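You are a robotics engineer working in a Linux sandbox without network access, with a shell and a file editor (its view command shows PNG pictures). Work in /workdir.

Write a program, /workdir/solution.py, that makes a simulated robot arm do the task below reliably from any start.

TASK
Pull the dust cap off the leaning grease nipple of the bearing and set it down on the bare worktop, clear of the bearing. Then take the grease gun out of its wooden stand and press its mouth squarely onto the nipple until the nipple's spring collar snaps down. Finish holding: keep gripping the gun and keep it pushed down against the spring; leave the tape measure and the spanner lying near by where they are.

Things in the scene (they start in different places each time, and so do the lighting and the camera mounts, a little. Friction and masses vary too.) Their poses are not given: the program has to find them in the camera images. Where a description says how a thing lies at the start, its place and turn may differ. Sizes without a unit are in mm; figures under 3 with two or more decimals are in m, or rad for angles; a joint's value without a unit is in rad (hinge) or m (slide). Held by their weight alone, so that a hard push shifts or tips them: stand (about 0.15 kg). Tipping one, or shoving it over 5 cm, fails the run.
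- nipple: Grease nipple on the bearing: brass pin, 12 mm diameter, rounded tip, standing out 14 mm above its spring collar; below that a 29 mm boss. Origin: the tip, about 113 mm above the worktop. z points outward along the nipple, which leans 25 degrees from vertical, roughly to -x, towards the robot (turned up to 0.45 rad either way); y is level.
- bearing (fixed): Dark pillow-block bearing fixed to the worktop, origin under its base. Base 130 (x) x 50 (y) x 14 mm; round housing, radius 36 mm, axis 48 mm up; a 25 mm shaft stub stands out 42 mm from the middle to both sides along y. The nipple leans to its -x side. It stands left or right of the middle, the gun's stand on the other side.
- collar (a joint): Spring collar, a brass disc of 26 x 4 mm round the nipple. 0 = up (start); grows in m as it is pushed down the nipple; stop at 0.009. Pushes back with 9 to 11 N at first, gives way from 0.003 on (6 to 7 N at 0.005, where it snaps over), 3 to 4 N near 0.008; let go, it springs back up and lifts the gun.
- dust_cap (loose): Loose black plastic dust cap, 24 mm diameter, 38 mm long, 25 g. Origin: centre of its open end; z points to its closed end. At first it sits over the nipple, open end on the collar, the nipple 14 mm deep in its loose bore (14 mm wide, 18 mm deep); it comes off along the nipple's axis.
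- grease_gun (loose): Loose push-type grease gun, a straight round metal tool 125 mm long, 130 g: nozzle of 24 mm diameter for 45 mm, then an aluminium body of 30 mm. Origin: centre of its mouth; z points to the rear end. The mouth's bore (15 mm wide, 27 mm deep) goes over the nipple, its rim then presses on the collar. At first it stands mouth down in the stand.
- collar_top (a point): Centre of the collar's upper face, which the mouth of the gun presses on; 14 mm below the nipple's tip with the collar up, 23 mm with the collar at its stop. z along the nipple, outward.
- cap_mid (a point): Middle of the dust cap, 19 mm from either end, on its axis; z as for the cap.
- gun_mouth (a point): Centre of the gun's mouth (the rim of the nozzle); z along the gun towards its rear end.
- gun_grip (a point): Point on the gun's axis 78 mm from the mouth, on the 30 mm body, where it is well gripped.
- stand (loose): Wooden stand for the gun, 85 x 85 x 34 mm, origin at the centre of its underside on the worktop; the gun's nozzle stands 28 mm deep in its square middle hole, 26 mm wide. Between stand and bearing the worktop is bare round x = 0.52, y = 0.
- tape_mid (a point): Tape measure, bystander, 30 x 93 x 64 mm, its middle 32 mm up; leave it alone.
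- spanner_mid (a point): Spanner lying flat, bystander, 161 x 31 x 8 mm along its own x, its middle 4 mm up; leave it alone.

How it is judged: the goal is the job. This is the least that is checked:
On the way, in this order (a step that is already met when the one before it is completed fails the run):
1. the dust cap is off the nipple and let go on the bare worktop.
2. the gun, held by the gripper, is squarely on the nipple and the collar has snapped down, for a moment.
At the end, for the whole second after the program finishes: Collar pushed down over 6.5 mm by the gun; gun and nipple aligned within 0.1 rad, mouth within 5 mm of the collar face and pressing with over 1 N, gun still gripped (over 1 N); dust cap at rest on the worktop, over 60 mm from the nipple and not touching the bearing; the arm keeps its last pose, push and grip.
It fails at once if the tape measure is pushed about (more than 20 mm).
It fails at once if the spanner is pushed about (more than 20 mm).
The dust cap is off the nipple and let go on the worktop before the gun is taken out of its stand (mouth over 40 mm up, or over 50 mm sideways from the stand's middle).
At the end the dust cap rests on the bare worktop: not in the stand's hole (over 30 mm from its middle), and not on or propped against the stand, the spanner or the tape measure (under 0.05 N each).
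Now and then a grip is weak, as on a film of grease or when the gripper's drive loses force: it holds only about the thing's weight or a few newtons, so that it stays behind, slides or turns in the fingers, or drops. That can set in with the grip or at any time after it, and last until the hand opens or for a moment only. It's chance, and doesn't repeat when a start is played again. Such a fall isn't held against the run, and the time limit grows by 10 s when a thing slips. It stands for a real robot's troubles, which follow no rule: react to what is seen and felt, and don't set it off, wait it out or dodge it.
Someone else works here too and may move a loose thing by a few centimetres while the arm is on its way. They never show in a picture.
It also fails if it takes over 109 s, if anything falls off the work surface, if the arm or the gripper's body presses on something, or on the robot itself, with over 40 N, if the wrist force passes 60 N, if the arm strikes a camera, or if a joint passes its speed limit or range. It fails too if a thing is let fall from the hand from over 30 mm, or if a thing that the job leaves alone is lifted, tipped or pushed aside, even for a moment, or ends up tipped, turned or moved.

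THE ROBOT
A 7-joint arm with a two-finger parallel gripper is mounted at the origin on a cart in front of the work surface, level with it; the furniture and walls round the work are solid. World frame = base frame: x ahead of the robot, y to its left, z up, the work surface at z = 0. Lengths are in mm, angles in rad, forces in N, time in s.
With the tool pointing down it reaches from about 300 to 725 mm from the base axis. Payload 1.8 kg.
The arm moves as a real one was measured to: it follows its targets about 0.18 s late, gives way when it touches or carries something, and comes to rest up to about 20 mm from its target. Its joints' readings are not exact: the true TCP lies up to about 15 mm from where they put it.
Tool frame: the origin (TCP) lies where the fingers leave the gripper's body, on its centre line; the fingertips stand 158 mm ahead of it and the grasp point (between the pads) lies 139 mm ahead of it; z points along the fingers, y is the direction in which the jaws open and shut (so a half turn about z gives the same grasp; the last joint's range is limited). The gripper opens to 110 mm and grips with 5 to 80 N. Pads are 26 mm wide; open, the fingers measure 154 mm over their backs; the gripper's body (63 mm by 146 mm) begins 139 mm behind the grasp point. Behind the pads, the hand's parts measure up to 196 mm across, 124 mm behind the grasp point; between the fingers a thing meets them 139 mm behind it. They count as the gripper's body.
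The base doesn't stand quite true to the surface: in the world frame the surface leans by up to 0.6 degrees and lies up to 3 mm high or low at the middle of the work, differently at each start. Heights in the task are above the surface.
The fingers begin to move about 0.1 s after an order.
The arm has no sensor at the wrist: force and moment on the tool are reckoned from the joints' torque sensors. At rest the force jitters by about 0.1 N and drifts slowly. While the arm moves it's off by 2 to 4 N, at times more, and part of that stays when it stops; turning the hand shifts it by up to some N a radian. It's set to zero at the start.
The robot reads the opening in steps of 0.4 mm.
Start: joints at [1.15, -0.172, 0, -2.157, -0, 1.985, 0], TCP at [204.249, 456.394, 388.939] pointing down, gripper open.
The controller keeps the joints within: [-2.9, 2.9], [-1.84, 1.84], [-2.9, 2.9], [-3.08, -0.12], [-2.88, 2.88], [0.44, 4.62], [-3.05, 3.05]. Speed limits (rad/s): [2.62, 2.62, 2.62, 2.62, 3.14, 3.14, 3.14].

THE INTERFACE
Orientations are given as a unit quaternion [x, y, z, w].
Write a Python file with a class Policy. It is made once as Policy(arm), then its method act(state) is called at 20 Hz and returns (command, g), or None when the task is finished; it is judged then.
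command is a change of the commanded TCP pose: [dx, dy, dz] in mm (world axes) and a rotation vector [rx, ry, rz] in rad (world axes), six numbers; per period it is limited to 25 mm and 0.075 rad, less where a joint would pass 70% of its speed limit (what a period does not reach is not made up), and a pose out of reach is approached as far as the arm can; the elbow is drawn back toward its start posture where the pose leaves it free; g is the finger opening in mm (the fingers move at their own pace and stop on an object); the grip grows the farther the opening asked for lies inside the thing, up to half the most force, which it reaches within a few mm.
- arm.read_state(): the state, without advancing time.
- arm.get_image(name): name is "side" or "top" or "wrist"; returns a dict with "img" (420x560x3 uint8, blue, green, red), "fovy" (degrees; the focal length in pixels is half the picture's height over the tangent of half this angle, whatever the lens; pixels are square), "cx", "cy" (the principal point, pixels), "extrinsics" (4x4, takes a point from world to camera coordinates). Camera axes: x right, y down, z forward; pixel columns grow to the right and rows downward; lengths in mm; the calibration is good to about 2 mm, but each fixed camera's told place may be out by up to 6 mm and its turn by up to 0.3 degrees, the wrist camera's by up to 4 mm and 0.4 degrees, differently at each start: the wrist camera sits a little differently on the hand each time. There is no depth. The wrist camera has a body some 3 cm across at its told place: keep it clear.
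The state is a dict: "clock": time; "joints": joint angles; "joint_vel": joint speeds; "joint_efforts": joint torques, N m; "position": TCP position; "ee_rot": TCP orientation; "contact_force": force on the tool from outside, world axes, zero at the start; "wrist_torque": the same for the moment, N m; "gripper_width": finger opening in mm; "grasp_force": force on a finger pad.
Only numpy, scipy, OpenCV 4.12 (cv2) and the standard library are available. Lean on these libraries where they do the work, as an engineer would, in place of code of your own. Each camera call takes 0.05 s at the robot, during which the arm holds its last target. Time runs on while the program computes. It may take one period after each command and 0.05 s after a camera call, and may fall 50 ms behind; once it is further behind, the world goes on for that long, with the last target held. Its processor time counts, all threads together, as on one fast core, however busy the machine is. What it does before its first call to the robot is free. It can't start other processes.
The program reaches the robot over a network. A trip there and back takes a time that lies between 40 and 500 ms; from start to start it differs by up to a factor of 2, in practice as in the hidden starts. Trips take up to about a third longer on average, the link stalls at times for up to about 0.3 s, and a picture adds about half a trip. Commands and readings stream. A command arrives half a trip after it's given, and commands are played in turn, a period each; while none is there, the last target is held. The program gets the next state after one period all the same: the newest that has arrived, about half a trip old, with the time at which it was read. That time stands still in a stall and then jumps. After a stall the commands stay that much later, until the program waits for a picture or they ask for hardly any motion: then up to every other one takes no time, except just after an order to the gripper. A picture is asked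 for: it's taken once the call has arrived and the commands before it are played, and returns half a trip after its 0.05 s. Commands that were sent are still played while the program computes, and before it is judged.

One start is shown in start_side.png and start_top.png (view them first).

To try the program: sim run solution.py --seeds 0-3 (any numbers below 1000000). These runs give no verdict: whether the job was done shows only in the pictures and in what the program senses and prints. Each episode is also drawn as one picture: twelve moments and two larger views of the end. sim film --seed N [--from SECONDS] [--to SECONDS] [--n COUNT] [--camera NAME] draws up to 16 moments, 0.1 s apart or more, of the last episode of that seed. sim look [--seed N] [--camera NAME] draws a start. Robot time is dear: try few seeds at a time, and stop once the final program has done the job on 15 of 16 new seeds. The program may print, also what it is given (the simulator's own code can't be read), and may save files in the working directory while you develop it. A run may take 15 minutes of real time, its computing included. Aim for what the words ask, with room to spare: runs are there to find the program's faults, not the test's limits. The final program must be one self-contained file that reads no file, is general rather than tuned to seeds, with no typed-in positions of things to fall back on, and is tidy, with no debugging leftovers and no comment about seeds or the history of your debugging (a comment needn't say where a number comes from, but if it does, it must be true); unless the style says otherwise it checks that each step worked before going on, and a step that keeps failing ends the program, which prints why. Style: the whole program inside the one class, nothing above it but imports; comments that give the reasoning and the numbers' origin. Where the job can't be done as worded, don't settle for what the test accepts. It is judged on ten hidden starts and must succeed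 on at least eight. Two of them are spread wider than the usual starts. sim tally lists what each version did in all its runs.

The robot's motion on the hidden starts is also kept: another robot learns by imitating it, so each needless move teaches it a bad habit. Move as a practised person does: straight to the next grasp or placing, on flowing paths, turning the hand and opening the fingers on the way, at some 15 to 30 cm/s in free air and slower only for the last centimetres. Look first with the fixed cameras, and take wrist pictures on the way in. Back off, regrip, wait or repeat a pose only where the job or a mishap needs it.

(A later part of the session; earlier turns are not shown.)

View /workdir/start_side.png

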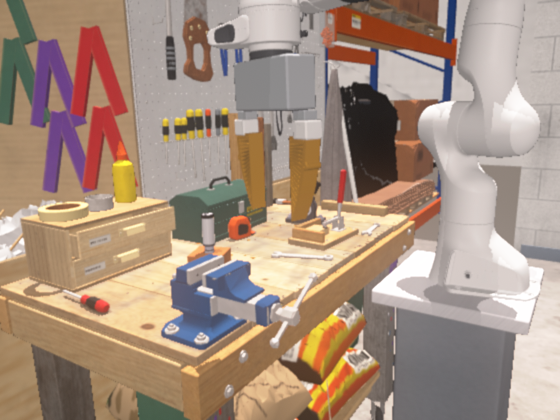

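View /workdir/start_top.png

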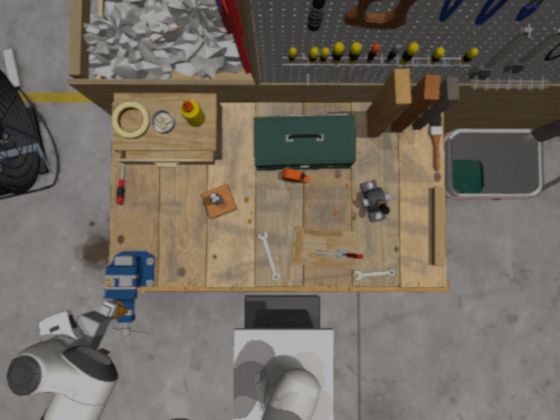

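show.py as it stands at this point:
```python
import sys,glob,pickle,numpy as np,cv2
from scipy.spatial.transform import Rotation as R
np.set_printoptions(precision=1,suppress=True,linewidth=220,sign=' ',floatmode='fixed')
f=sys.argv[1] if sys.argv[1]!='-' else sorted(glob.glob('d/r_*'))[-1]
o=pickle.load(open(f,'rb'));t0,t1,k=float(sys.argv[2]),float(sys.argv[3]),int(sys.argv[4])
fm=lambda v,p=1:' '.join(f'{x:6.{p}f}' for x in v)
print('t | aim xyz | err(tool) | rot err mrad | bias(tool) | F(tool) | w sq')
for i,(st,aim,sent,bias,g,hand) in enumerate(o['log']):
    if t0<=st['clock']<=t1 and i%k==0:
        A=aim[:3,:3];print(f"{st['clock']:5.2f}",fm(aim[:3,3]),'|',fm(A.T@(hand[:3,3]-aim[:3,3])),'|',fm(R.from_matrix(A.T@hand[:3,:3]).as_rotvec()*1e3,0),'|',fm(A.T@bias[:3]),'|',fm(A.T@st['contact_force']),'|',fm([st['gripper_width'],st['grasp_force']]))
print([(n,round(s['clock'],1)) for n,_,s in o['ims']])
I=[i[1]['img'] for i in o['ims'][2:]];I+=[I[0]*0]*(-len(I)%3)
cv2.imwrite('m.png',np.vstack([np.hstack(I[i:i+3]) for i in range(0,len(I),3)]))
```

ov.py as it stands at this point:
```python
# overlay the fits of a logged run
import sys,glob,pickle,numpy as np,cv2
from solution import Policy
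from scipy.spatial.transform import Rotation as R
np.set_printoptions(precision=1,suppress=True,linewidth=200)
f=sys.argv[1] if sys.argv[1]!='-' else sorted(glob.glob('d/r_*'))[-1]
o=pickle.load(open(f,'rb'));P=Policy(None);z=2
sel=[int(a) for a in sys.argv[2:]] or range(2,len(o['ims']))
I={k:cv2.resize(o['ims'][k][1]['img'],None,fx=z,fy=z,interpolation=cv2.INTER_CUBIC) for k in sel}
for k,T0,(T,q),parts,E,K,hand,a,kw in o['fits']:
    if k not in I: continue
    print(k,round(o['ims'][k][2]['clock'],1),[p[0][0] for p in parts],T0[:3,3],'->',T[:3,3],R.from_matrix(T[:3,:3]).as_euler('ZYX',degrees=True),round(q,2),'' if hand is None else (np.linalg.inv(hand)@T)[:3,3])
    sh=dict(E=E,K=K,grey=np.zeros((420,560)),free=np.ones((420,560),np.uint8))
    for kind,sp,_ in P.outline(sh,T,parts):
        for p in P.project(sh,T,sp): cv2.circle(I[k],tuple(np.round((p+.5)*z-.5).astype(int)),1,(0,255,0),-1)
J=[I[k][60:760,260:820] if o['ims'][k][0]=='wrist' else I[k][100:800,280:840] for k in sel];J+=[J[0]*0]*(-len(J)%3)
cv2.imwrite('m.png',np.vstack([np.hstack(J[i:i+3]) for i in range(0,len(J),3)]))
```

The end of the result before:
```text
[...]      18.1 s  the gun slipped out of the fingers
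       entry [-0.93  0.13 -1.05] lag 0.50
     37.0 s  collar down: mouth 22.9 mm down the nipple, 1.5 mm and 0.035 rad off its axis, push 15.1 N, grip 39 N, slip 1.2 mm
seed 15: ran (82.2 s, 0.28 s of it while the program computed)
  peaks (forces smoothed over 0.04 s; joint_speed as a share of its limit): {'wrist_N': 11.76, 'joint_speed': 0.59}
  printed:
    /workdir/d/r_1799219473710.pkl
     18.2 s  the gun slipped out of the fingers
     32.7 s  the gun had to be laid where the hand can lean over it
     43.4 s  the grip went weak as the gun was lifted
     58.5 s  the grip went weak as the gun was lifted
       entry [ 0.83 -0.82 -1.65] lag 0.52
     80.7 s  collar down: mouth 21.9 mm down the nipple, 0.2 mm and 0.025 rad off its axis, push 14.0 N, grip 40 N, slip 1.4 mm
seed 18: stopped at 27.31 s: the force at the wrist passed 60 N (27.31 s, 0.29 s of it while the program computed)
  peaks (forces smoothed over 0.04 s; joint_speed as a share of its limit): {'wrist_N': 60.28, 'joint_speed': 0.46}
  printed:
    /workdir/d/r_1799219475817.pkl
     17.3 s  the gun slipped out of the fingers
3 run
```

```bash
cd /workdir; python3 show.py d/r_1799219473710.pkl 39 44 2;  python3 show.py d/r_1799219473710.pkl 56 59 2; python3 ov.py d/r_1799219475817.pkl | tail -4; sim film --seed 18 --from 17 --to 27.3 --n 12 --camera top
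```

```bash
cd /workdir; ls -t pics | head -3
```

```text
t | aim xyz | err(tool) | rot err mrad | bias(tool) | F(tool) | w sq
39.43  517.5 -157.4   74.6 |    3.2   -9.1    0.0 |      8     -6     35 |    3.4    9.1   -7.9 |    2.2   -2.8   -3.3 |   55.9    0.0
39.54  518.9 -151.0   68.0 |    3.3   -7.5  -10.8 |      5     -7     33 |    3.2    9.0   -7.6 |    3.0   -1.3   -3.0 |   55.9    0.0
39.64  521.0 -141.6   58.4 |    3.3   -6.8  -25.0 |      4     -7     32 |    3.1    8.7   -7.2 |    2.5   -1.5   -2.1 |   55.9    0.0
39.73  523.0 -132.5   49.1 |    3.5   -6.3  -38.3 |      4     -7     29 |    3.0    8.4   -6.9 |    2.0   -2.4   -2.1 |   55.9    0.0
39.83  524.8 -124.2   40.5 |    4.2   -3.5  -51.1 |      1     -5     14 |    2.6    8.1   -6.5 |    2.6   -0.7   -2.1 |   55.9    0.0
39.92  526.2 -118.2   34.4 |    3.9   -1.1  -58.8 |     -3     -4      8 |    2.3    7.6   -6.0 |    2.6   -2.2   -5.0 |   55.9    0.0
40.01  527.1 -114.0   30.1 |    3.1    0.9  -60.5 |     -4     -5      4 |    1.8    8.0   -6.4 |    2.0   -1.4   -3.9 |   55.9    0.0
40.14  527.7 -111.2   27.3 |    2.1    4.5  -49.4 |     -3     -6     -0 |    1.6    8.0   -6.5 |    1.9   -1.3   -5.7 |   55.9    0.0
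40.24  527.8 -110.6   26.6 |    1.5    5.5  -35.1 |      0     -6     -1 |    1.6    7.6   -6.5 |    1.9   -0.0   -1.6 |   55.9    0.0
40.32  527.9 -110.6   26.6 |    1.1    5.2  -24.0 |      4     -6     -1 |    1.6    7.2   -6.6 |   -0.1   -0.6   -2.2 |   55.9    0.0
40.44  527.9 -110.6   26.6 |    0.3    4.1   -9.8 |      9     -5     -1 |    1.6    6.9   -6.6 |    1.6   -1.9   -2.3 |   55.9    0.0
40.48  527.9 -110.6   26.6 |    0.0    3.8   -6.7 |     10     -5     -1 |    1.7    6.6   -6.6 |    0.6   -2.3   -3.4 |   55.9    0.0
40.62  527.9 -110.6   26.6 |   -0.6    3.7   -1.5 |     10     -2     -2 |    1.8    6.2   -6.6 |    1.7   -2.5   -3.2 |   55.9    0.0
40.71  527.9 -110.6   26.6 |   -0.5    4.0   -1.3 |      8      0     -1 |    1.8    5.8   -6.7 |    1.9   -1.6   -3.5 |   55.9    0.0
40.84  527.9 -110.6   26.6 |   -0.5    4.9   -2.5 |      2      4      0 |    1.9    5.2   -6.4 |    1.9   -1.0   -3.5 |   55.9    0.0
40.94  527.9 -110.6   26.6 |   -0.6    5.6   -3.1 |     -1      7      1 |    2.0    4.5   -5.8 |    2.0   -0.2   -3.9 |   55.9    0.0
41.03  527.9 -110.6   26.6 |   -0.5    5.9   -3.1 |     -4      9      2 |    2.0    3.8   -5.3 |    1.6   -0.2   -3.2 |   55.9    0.0
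41.14  527.9 -110.6   26.6 |   -0.4    6.1   -2.7 |     -7     10      3 |    2.0    3.1   -5.0 |    1.7   -0.3   -3.2 |   55.9    0.0
41.24  527.9 -110.6   26.6 |   -0.2    6.2   -2.2 |     -8     12      3 |    2.0    2.4   -4.8 |    1.9   -0.4   -3.0 |   55.9    0.0
41.34  527.9 -110.6   26.6 |    0.1    6.3   -1.5 |    -10     13      3 |    2.0    1.8   -4.9 |    1.9   -0.1   -3.9 |   55.9    0.0
41.43  527.9 -110.6   26.6 |    0.4    6.4   -0.8 |    -11     14      3 |    1.9    1.3   -5.0 |    1.9   -0.9   -3.6 |   55.9    0.0
41.54  527.9 -110.6   26.6 |    0.8    6.2    0.1 |    -12     14      3 |    1.7    0.7   -5.3 |    2.3   -1.2   -3.3 |   55.9    0.0
41.59  527.9 -110.6   26.6 |    0.8    6.0    0.5 |    -12     14      2 |    1.6    0.2   -5.5 |    2.8   -0.9   -3.4 |   55.9    0.0
41.73  527.9 -110.6   26.6 |    0.6    5.3    1.2 |    -10     13     -0 |    1.5   -0.2   -5.7 |    2.3   -0.9   -3.1 |   55.9    0.0
41.83  527.9 -110.6   26.6 |    0.4    4.7    1.4 |     -9     12     -2 |    1.5   -0.6   -5.8 |    2.4   -0.6   -3.0 |   55.9    0.0
41.93  527.9 -110.6   26.6 |    0.0    4.3    1.4 |     -8     12     -3 |    1.6   -0.9   -5.9 |    2.2   -0.8   -2.5 |   55.9    0.0
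42.04  527.9 -110.6   26.6 |   -0.4    3.8    1.3 |     -7     11     -5 |    1.8   -1.2   -6.0 |    1.8   -1.5   -2.7 |   55.9    0.0
42.11  527.9 -110.6   26.6 |   -0.6    3.6    1.2 |     -6     10     -6 |    1.8   -1.4   -6.0 |    1.7   -2.1   -2.5 |   55.9    0.0
42.25  527.9 -110.6   26.6 |   -1.0    3.1    1.1 |     -5      9     -8 |    1.8   -1.4   -6.0 |    1.9   -1.5   -2.7 |   55.9    0.0
42.28  527.9 -110.6   26.6 |   -1.0    3.0    1.1 |     -5      9     -9 |    1.8   -1.4   -6.0 |    2.0   -1.6   -2.8 |   55.9    0.0
42.43  527.9 -110.6   26.6 |   -1.2    2.6    1.3 |     -4      8    -11 |    1.8   -1.4   -6.0 |    2.4   -1.2   -2.8 |   55.9    0.0
42.53  527.9 -110.6   26.6 |   -1.2    2.4    1.4 |     -4      8    -12 |    1.8   -1.4   -6.0 |    2.6   -1.5   -2.4 |   55.6    0.0
42.62  527.9 -110.6   26.6 |   -1.4    1.9    1.6 |     -3      8    -13 |    1.8   -1.4   -6.0 |    2.8   -2.7   -2.7 |   33.6    0.0
42.74  527.9 -110.6   27.0 |   -1.8    2.0    1.9 |     -4      7    -14 |    1.8   -1.4   -6.0 |    3.3   -2.4   -2.6 |   26.5   40.0
42.80  527.9 -110.6   29.7 |   -3.8    2.0    3.8 |     -4      7    -14 |    1.8   -1.4   -6.0 |    3.4   -2.5   -2.6 |   26.5   40.0
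42.92  527.9 -110.6   32.1 |   -4.8    2.2    5.1 |     -5      8    -16 |    1.8   -1.4   -6.0 |    3.7   -2.4   -3.4 |   26.8   13.7
43.02  527.9 -110.6   28.9 |   -2.3    2.2    2.6 |     -5      9    -17 |    1.8   -1.4   -6.0 |    3.4   -2.3   -3.2 |   26.5   13.6
43.13  527.9 -110.6   26.7 |   -0.4    2.2    0.9 |     -5     10    -17 |    1.8   -1.4   -6.0 |    3.3   -1.9   -3.1 |   26.5   13.6
43.22  527.9 -110.6   26.6 |   -0.1    2.2    0.6 |     -5     10    -18 |    1.8   -1.4   -6.0 |    3.4   -1.9   -3.3 |   26.5   13.5
43.27  527.9 -110.6   26.6 |    0.2    2.3    0.2 |     -5     10    -19 |    1.8   -1.4   -6.0 |    3.8   -2.4   -3.6 |   26.5   13.5
43.39  527.9 -110.6   26.6 |    1.9    3.3   -1.4 |     -7     10    -23 |    1.8   -1.4   -6.0 |    0.1   -1.3   -3.1 |   23.4   31.9
43.52  527.7 -111.1   27.2 |    1.7    3.1   -1.0 |     -7      8    -24 |    2.3   -2.1   -6.5 |    2.0   -1.8   -4.8 |   22.3   40.0
43.62  527.0 -114.5   30.6 |    1.7    3.1    4.0 |     -8      9    -24 |    2.4   -2.6   -6.5 |    2.4   -1.7   -4.6 |   22.3   40.0
43.70  525.2 -122.6   39.0 |    1.7    3.0   15.8 |     -9      9    -23 |    2.2   -3.0   -6.4 |    2.3   -1.7   -4.6 |   22.3   40.0
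43.85  522.5 -134.8   51.4 |    1.7    3.0   33.4 |    -10      9    -24 |    1.9   -3.3   -6.0 |    2.0   -1.6   -4.6 |   22.3   40.0
43.92  519.4 -148.5   65.4 |    1.1    2.6   53.4 |     -9      8    -24 |    1.6   -3.5   -5.6 |    1.6   -1.4   -3.3 |   31.4    0.0
[('top', 0.3), ('wrist', 0.8), ('wrist', 3.9), ('wrist', 12.8), ('wrist', 14.4), ('top', 14.8), ('top', 20.6), ('wrist', 22.8), ('wrist', 25.6), ('wrist', 36.0), ('wrist', 39.4), ('top', 48.5), ('wrist', 51.4), ('wrist', 54.5), ('top', 63.6), ('wrist', 66.4), ('wrist', 69.6), ('wrist', 77.2), ('wrist', 80.7)]
t | aim xyz | err(tool) | rot err mrad | bias(tool) | F(tool) | w sq
56.03  536.0 -113.2   24.4 |   -0.6    4.1   -3.4 |      5      3     -4 |    2.7    4.6   -4.9 |    0.4   -1.2   -2.7 |   55.9    0.0
56.16  536.0 -113.2   24.4 |   -0.0    4.4   -2.9 |      4      4     -4 |    2.6    4.1   -4.5 |    1.3   -1.5   -3.2 |   55.9    0.0
56.23  536.0 -113.2   24.4 |    0.0    4.4   -2.7 |      3      5     -4 |    2.5    3.6   -4.3 |    1.3   -1.1   -3.3 |   55.9    0.0
56.34  536.0 -113.2   24.4 |   -0.1    4.5   -2.6 |      1      6     -3 |    2.5    3.1   -4.2 |    1.6   -1.1   -3.6 |   55.9    0.0
56.45  536.0 -113.2   24.4 |   -0.3    4.6   -2.3 |     -1      6     -2 |    2.6    2.7   -4.1 |    1.9   -0.8   -3.4 |   55.9    0.0
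56.56  536.0 -113.2   24.4 |   -0.3    4.5   -1.7 |     -3      7     -1 |    2.7    2.2   -4.0 |    2.3   -1.4   -3.2 |   55.9    0.0
56.66  536.0 -113.2   24.4 |   -0.2    4.2   -0.9 |     -4      7     -1 |    2.7    1.8   -3.9 |    2.4   -2.0   -3.6 |   55.9    0.0
56.74  536.0 -113.2   24.4 |   -0.2    4.0   -0.3 |     -4      8     -0 |    2.7    1.4   -4.0 |    2.6   -2.3   -3.8 |   55.9    0.0
56.85  536.0 -113.2   24.4 |   -0.1    3.7    0.4 |     -5      8      0 |    2.7    1.1   -4.1 |    2.4   -2.1   -3.9 |   55.9    0.0
56.94  536.0 -113.2   24.4 |   -0.1    3.5    0.8 |     -6      9      1 |    2.7    0.7   -4.3 |    1.5   -1.7   -3.6 |   55.9    0.0
57.05  536.0 -113.2   24.4 |   -0.0    3.4    1.1 |     -7      9      1 |    2.7    0.4   -4.5 |    2.0   -1.7   -3.4 |   55.9    0.0
57.15  536.0 -113.2   24.4 |    0.1    3.4    1.4 |     -7     10      2 |    2.7    0.4   -4.5 |    2.0   -2.0   -3.2 |   55.9    0.0
57.26  536.0 -113.2   24.4 |    0.3    3.4    1.7 |     -8     11      2 |    2.7    0.4   -4.5 |    2.5   -2.1   -3.4 |   55.9    0.0
57.34  536.0 -113.2   24.4 |    0.5    3.4    1.9 |     -9     11      2 |    2.7    0.4   -4.5 |    2.4   -1.9   -3.1 |   55.9    0.0
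57.45  536.0 -113.2   24.4 |    0.7    3.4    2.0 |    -10     12      2 |    2.7    0.4   -4.5 |    2.9   -1.8   -2.7 |   55.9    0.0
57.56  536.0 -113.2   24.4 |    0.8    3.5    2.1 |    -10     12      2 |    2.7    0.4   -4.5 |    2.8   -1.7   -3.0 |   55.9    0.0
57.66  536.0 -113.2   24.4 |    0.9    3.6    2.1 |    -11     13      2 |    2.7    0.4   -4.5 |    2.9   -1.6   -3.2 |   52.9    0.0
57.76  536.0 -113.2   24.4 |    0.6    3.5    2.2 |    -11     12      1 |    2.7    0.4   -4.5 |    1.8   -2.7   -2.3 |   26.8   19.2
57.84  536.0 -113.2   24.9 |    0.2    3.4    2.5 |    -11     12      1 |    2.7    0.4   -4.5 |    2.2   -1.8   -2.5 |   24.6   40.0
57.94  536.0 -113.2   25.7 |   -0.1    3.5    3.0 |    -12     12      0 |    2.7    0.4   -4.5 |    2.8   -2.0   -3.9 |   26.8   12.2
58.06  536.0 -113.2   24.9 |    0.6    3.6    2.3 |    -12     13     -0 |    2.7    0.4   -4.5 |    2.2   -1.9   -3.5 |   28.4    4.6
58.16  536.0 -113.2   24.4 |    1.0    3.6    1.9 |    -12     13     -1 |    2.7    0.4   -4.5 |    2.1   -1.7   -3.5 |   28.4    4.5
58.25  536.0 -113.2   24.4 |    1.0    3.6    1.9 |    -12     13     -1 |    2.7    0.4   -4.5 |    1.7   -1.7   -3.4 |   28.4    4.5
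58.36  536.0 -113.2   24.4 |    1.1    3.5    1.8 |    -12     13     -2 |    2.7    0.4   -4.5 |    1.3   -1.9   -3.4 |   28.4    4.5
58.46  535.9 -113.3   24.5 |    1.2    3.5    1.9 |    -12     13     -2 |    2.6   -0.0   -4.8 |    1.5   -2.4   -3.4 |   28.4    4.5
58.55  535.6 -115.0   26.2 |    1.3    3.5    4.2 |    -12     13     -3 |    2.5   -0.7   -5.3 |    0.7   -2.0   -3.8 |   28.4    4.5
58.62  534.3 -120.6   32.0 |    1.4    3.5   12.3 |    -12     14     -3 |    2.4   -1.2   -5.5 |    0.8   -2.3   -3.7 |   28.4    4.5
58.76  531.9 -131.0   42.7 |    1.4    3.5   27.4 |    -12     14     -4 |    2.1   -1.7   -5.7 |    0.8   -2.1   -3.8 |   28.4    4.5
58.84  528.9 -144.2   56.2 |    1.4    3.5   46.5 |    -12     14     -4 |    1.9   -2.0   -5.7 |    0.8   -1.9   -3.5 |   28.4    4.5
58.94  525.8 -158.0   70.3 |    1.4    3.5   66.5 |    -12     14     -4 |    1.8   -2.2   -5.7 |    0.8   -1.9   -3.5 |   28.4    4.5
[('top', 0.3), ('wrist', 0.8), ('wrist', 3.9), ('wrist', 12.8), ('wrist', 14.4), ('top', 14.8), ('top', 20.6), ('wrist', 22.8), ('wrist', 25.6), ('wrist', 36.0), ('wrist', 39.4), ('top', 48.5), ('wrist', 51.4), ('wrist', 54.5), ('top', 63.6), ('wrist', 66.4), ('wrist', 69.6), ('wrist', 77.2), ('wrist', 80.7)]
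4 14.4 ['o', 'g', 'g', 'd'] [497.7 166.4  89.1] -> [497.6 166.6  89.1] [-10.2  -1.3  -0.2] 0.97 [-1.2  0.9  3.8]
6 19.4 ['o', 'g', 'g', 'd'] [497.3 175.8  84. ] -> [496.7 177.9  84. ] [-11.4   0.    0. ] 0.79 
7 22.3 ['g', 'g', 'd'] [ 651.4 -196.    15.8] -> [ 651.7 -198.    16.1] [ -96.5   89.3 -179.2] 0.41 [ 62.9  11.2 167.7]
7 22.3 ['g', 'g', 'd'] [ 648.5 -228.    15.8] -> [ 649.2 -228.1   24.9] [-94.7  87.9  -1. ] 0.85 [ 68.8  40.5 158. ]
picture: /workdir/pics/part_0_18.png
```

```text
part_0_18.png
film_28_18.png
film_28_15.png
```

View /workdir/pics/film_28_18.png

```bash
cd /workdir; python3 show.py d/r_1799219475817.pkl 21 28 3
```

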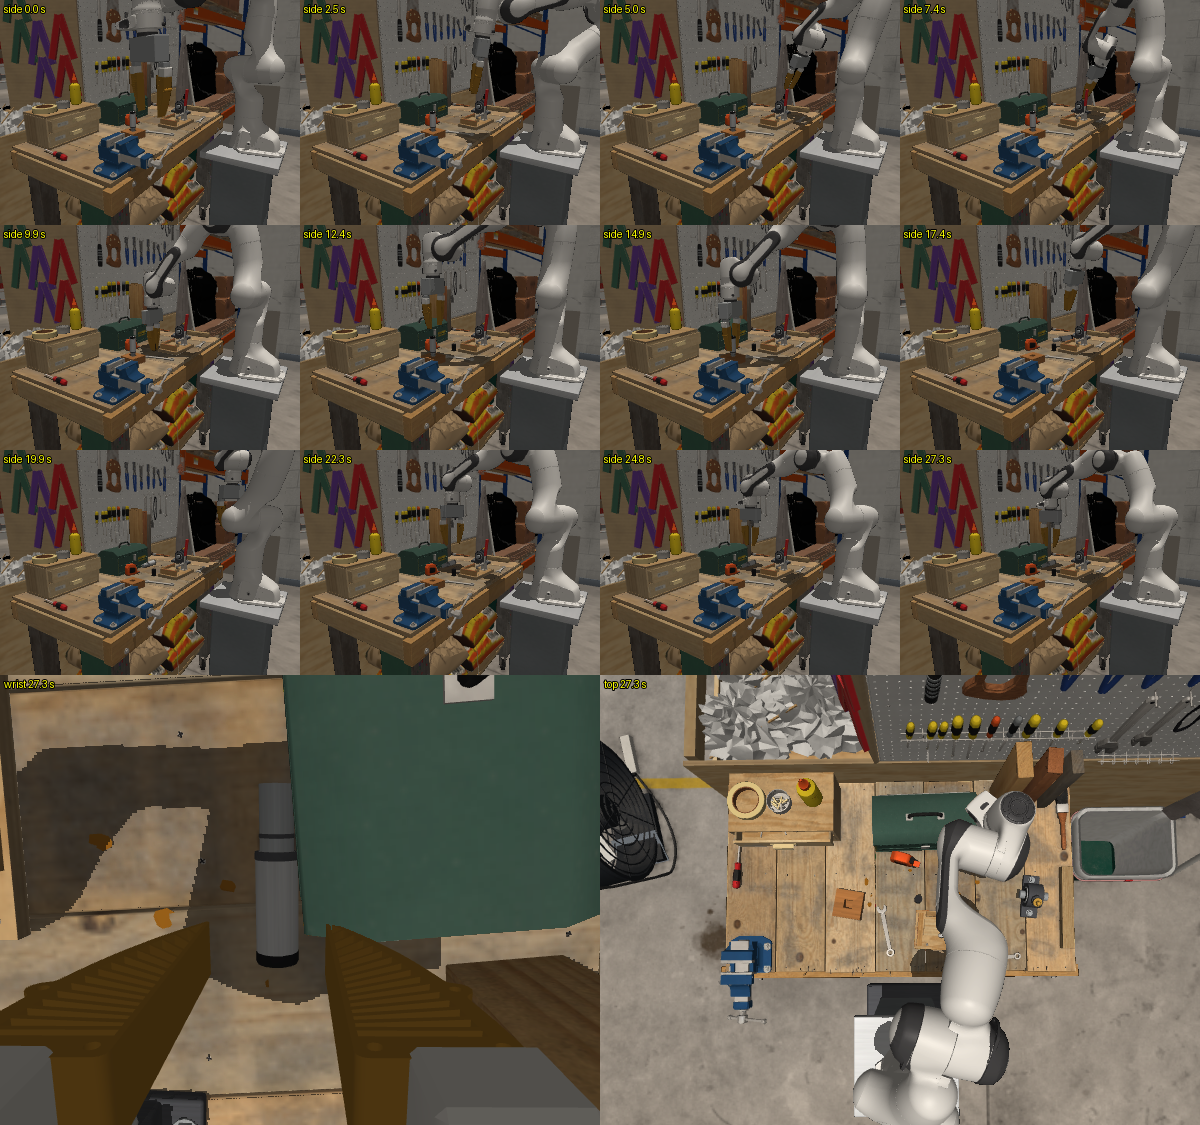

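```text
t | aim xyz | err(tool) | rot err mrad | bias(tool) | F(tool) | w sq
21.11  557.8 -195.9  253.1 |  -97.7   84.0  -11.4 |     -4    -11     75 |   -0.3   -0.1   -8.1 |    3.0   -1.7   -0.3 |   90.0    0.0
21.24  585.9 -181.8  243.6 |  -95.6   77.6  -18.7 |     -2    -10     72 |   -0.1    0.1   -8.1 |    3.2   -1.5   -0.7 |   90.0    0.0
21.40  595.9 -176.8  221.1 |  -71.1   53.4  -38.4 |      5     -4     51 |    0.1    0.3   -8.0 |    3.6    0.2    1.4 |   90.0    0.0
21.54  596.6 -176.4  195.5 |  -42.0   26.1  -60.4 |     14      4     27 |    0.2    0.5   -7.9 |    2.0   -2.7   -0.8 |   90.0    0.0
21.68  596.6 -176.4  182.6 |  -19.9    5.2  -63.8 |     18      1      7 |    0.6    0.8   -7.9 |    3.9   -2.5   -1.4 |   90.0    0.0
21.84  596.6 -176.4  180.8 |   -7.9   -4.2  -42.5 |     21     -8     -2 |    1.1    1.2   -8.0 |    3.1   -3.1   -0.2 |   90.0    0.0
22.39  596.9 -176.8  180.6 |   -0.4   -1.9    0.5 |     23    -21     12 |    1.4    2.3   -8.6 |    3.2   -1.1    0.2 |   90.0    0.0
22.56  598.9 -178.7  179.9 |   -2.4   -3.9   -0.3 |     24    -19     78 |    1.1    2.7   -8.6 |    2.8   -0.9    0.4 |   90.0    0.0
22.72  602.5 -182.3  178.5 |   -2.1   -4.9   -2.1 |      9     -6    196 |   -0.2    2.5   -8.6 |    3.7   -0.0    1.3 |   60.1    0.0
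22.87  606.5 -186.1  177.0 |   -3.9   -9.4   -3.7 |      2     -3    319 |   -1.6    2.4   -8.6 |    3.3   -0.0    0.3 |   56.3    0.0
23.02  610.5 -190.0  175.5 |   -5.6  -13.6   -5.3 |     -1     -2    381 |   -2.4    2.3   -8.5 |    3.5    0.8    0.3 |   55.9    0.0
23.17  614.4 -193.9  174.0 |   -7.3  -16.4   -6.9 |     -4     -1    408 |   -2.6    2.1   -8.2 |    3.1    0.3    1.3 |   55.9    0.0
23.31  618.4 -197.8  172.5 |   -8.0  -20.2   -8.4 |     -6     -1    422 |   -2.7    2.0   -8.0 |    2.6   -0.7    0.1 |   55.9    0.0
23.46  622.3 -201.7  171.0 |   -7.5  -24.2   -8.3 |     -8     -2    424 |   -2.6    2.2   -7.7 |    1.3    0.2   -0.7 |   55.9    0.0
23.61  626.3 -205.6  169.5 |   -5.8  -26.3   -7.6 |     -8     -3    425 |   -2.5    2.5   -7.4 |    1.5   -1.1   -0.3 |   55.9    0.0
23.77  630.3 -209.5  168.0 |   -2.9  -25.6   -7.0 |     -9     -4    419 |   -2.5    2.7   -7.3 |    1.3    1.7   -1.9 |   55.9    0.0
23.90  634.2 -213.4  166.6 |    0.3  -25.0   -6.5 |    -11     -4    435 |   -2.6    3.0   -7.2 |    0.5   -0.4    0.4 |   55.9    0.0
24.07  638.2 -217.2  165.1 |    3.5  -22.2   -5.7 |    -13     -4    422 |   -2.8    3.0   -7.1 |   -1.1    0.9    0.3 |   55.9    0.0
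24.21  642.1 -221.1  163.6 |    6.8  -20.0   -5.3 |    -16     -4    430 |   -3.0    2.9   -7.1 |    0.8    0.0    1.1 |   55.9    0.0
24.37  646.0 -224.9  161.3 |    9.0  -16.5   -5.6 |    -19     -5    419 |   -3.3    2.6   -7.0 |   -0.5   -0.3   -0.4 |   55.9    0.0
24.51  648.5 -227.4  152.4 |    9.2  -12.6  -12.8 |    -23     -7    379 |   -3.5    2.4   -7.1 |   -1.5   -0.8   -1.3 |   55.9    0.0
24.67  649.2 -228.1  133.6 |    6.1   -7.2  -29.7 |    -25     -9    261 |   -3.5    2.2   -7.1 |   -1.5    0.4    0.6 |   55.9    0.0
24.81  649.2 -228.1  113.4 |    2.8   -3.1  -47.2 |    -24    -10    147 |   -3.4    2.1   -7.3 |   -1.3    0.6   -3.0 |   55.9    0.0
24.93  649.2 -228.1  102.6 |    1.2   -1.9  -52.3 |    -19     -9     83 |   -3.3    2.0   -7.7 |   -1.4    1.9   -0.8 |   55.9    0.0
25.08  649.2 -228.1  100.9 |    0.3   -2.2  -49.6 |    -12     -8     46 |   -3.3    2.3   -7.9 |   -0.7   -5.1  -13.8 |   55.9    7.4
25.62  646.9 -228.3  147.6 |   -0.1   -0.0   -1.9 |     -0     -1     -0 |   -3.3    2.4   -7.8 |    1.0   -6.0  -24.6 |   55.9   11.4
25.77  647.4 -228.2  136.4 |   -0.2   -0.5  -13.1 |     -3     -3      6 |   -3.3    2.4   -7.9 |    1.3   -6.0  -24.8 |   55.9   11.4
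[('top', 0.2), ('wrist', 0.6), ('wrist', 5.0), ('wrist', 12.9), ('wrist', 14.4), ('top', 14.9), ('top', 19.4), ('wrist', 22.3), ('wrist', 25.5)]
```

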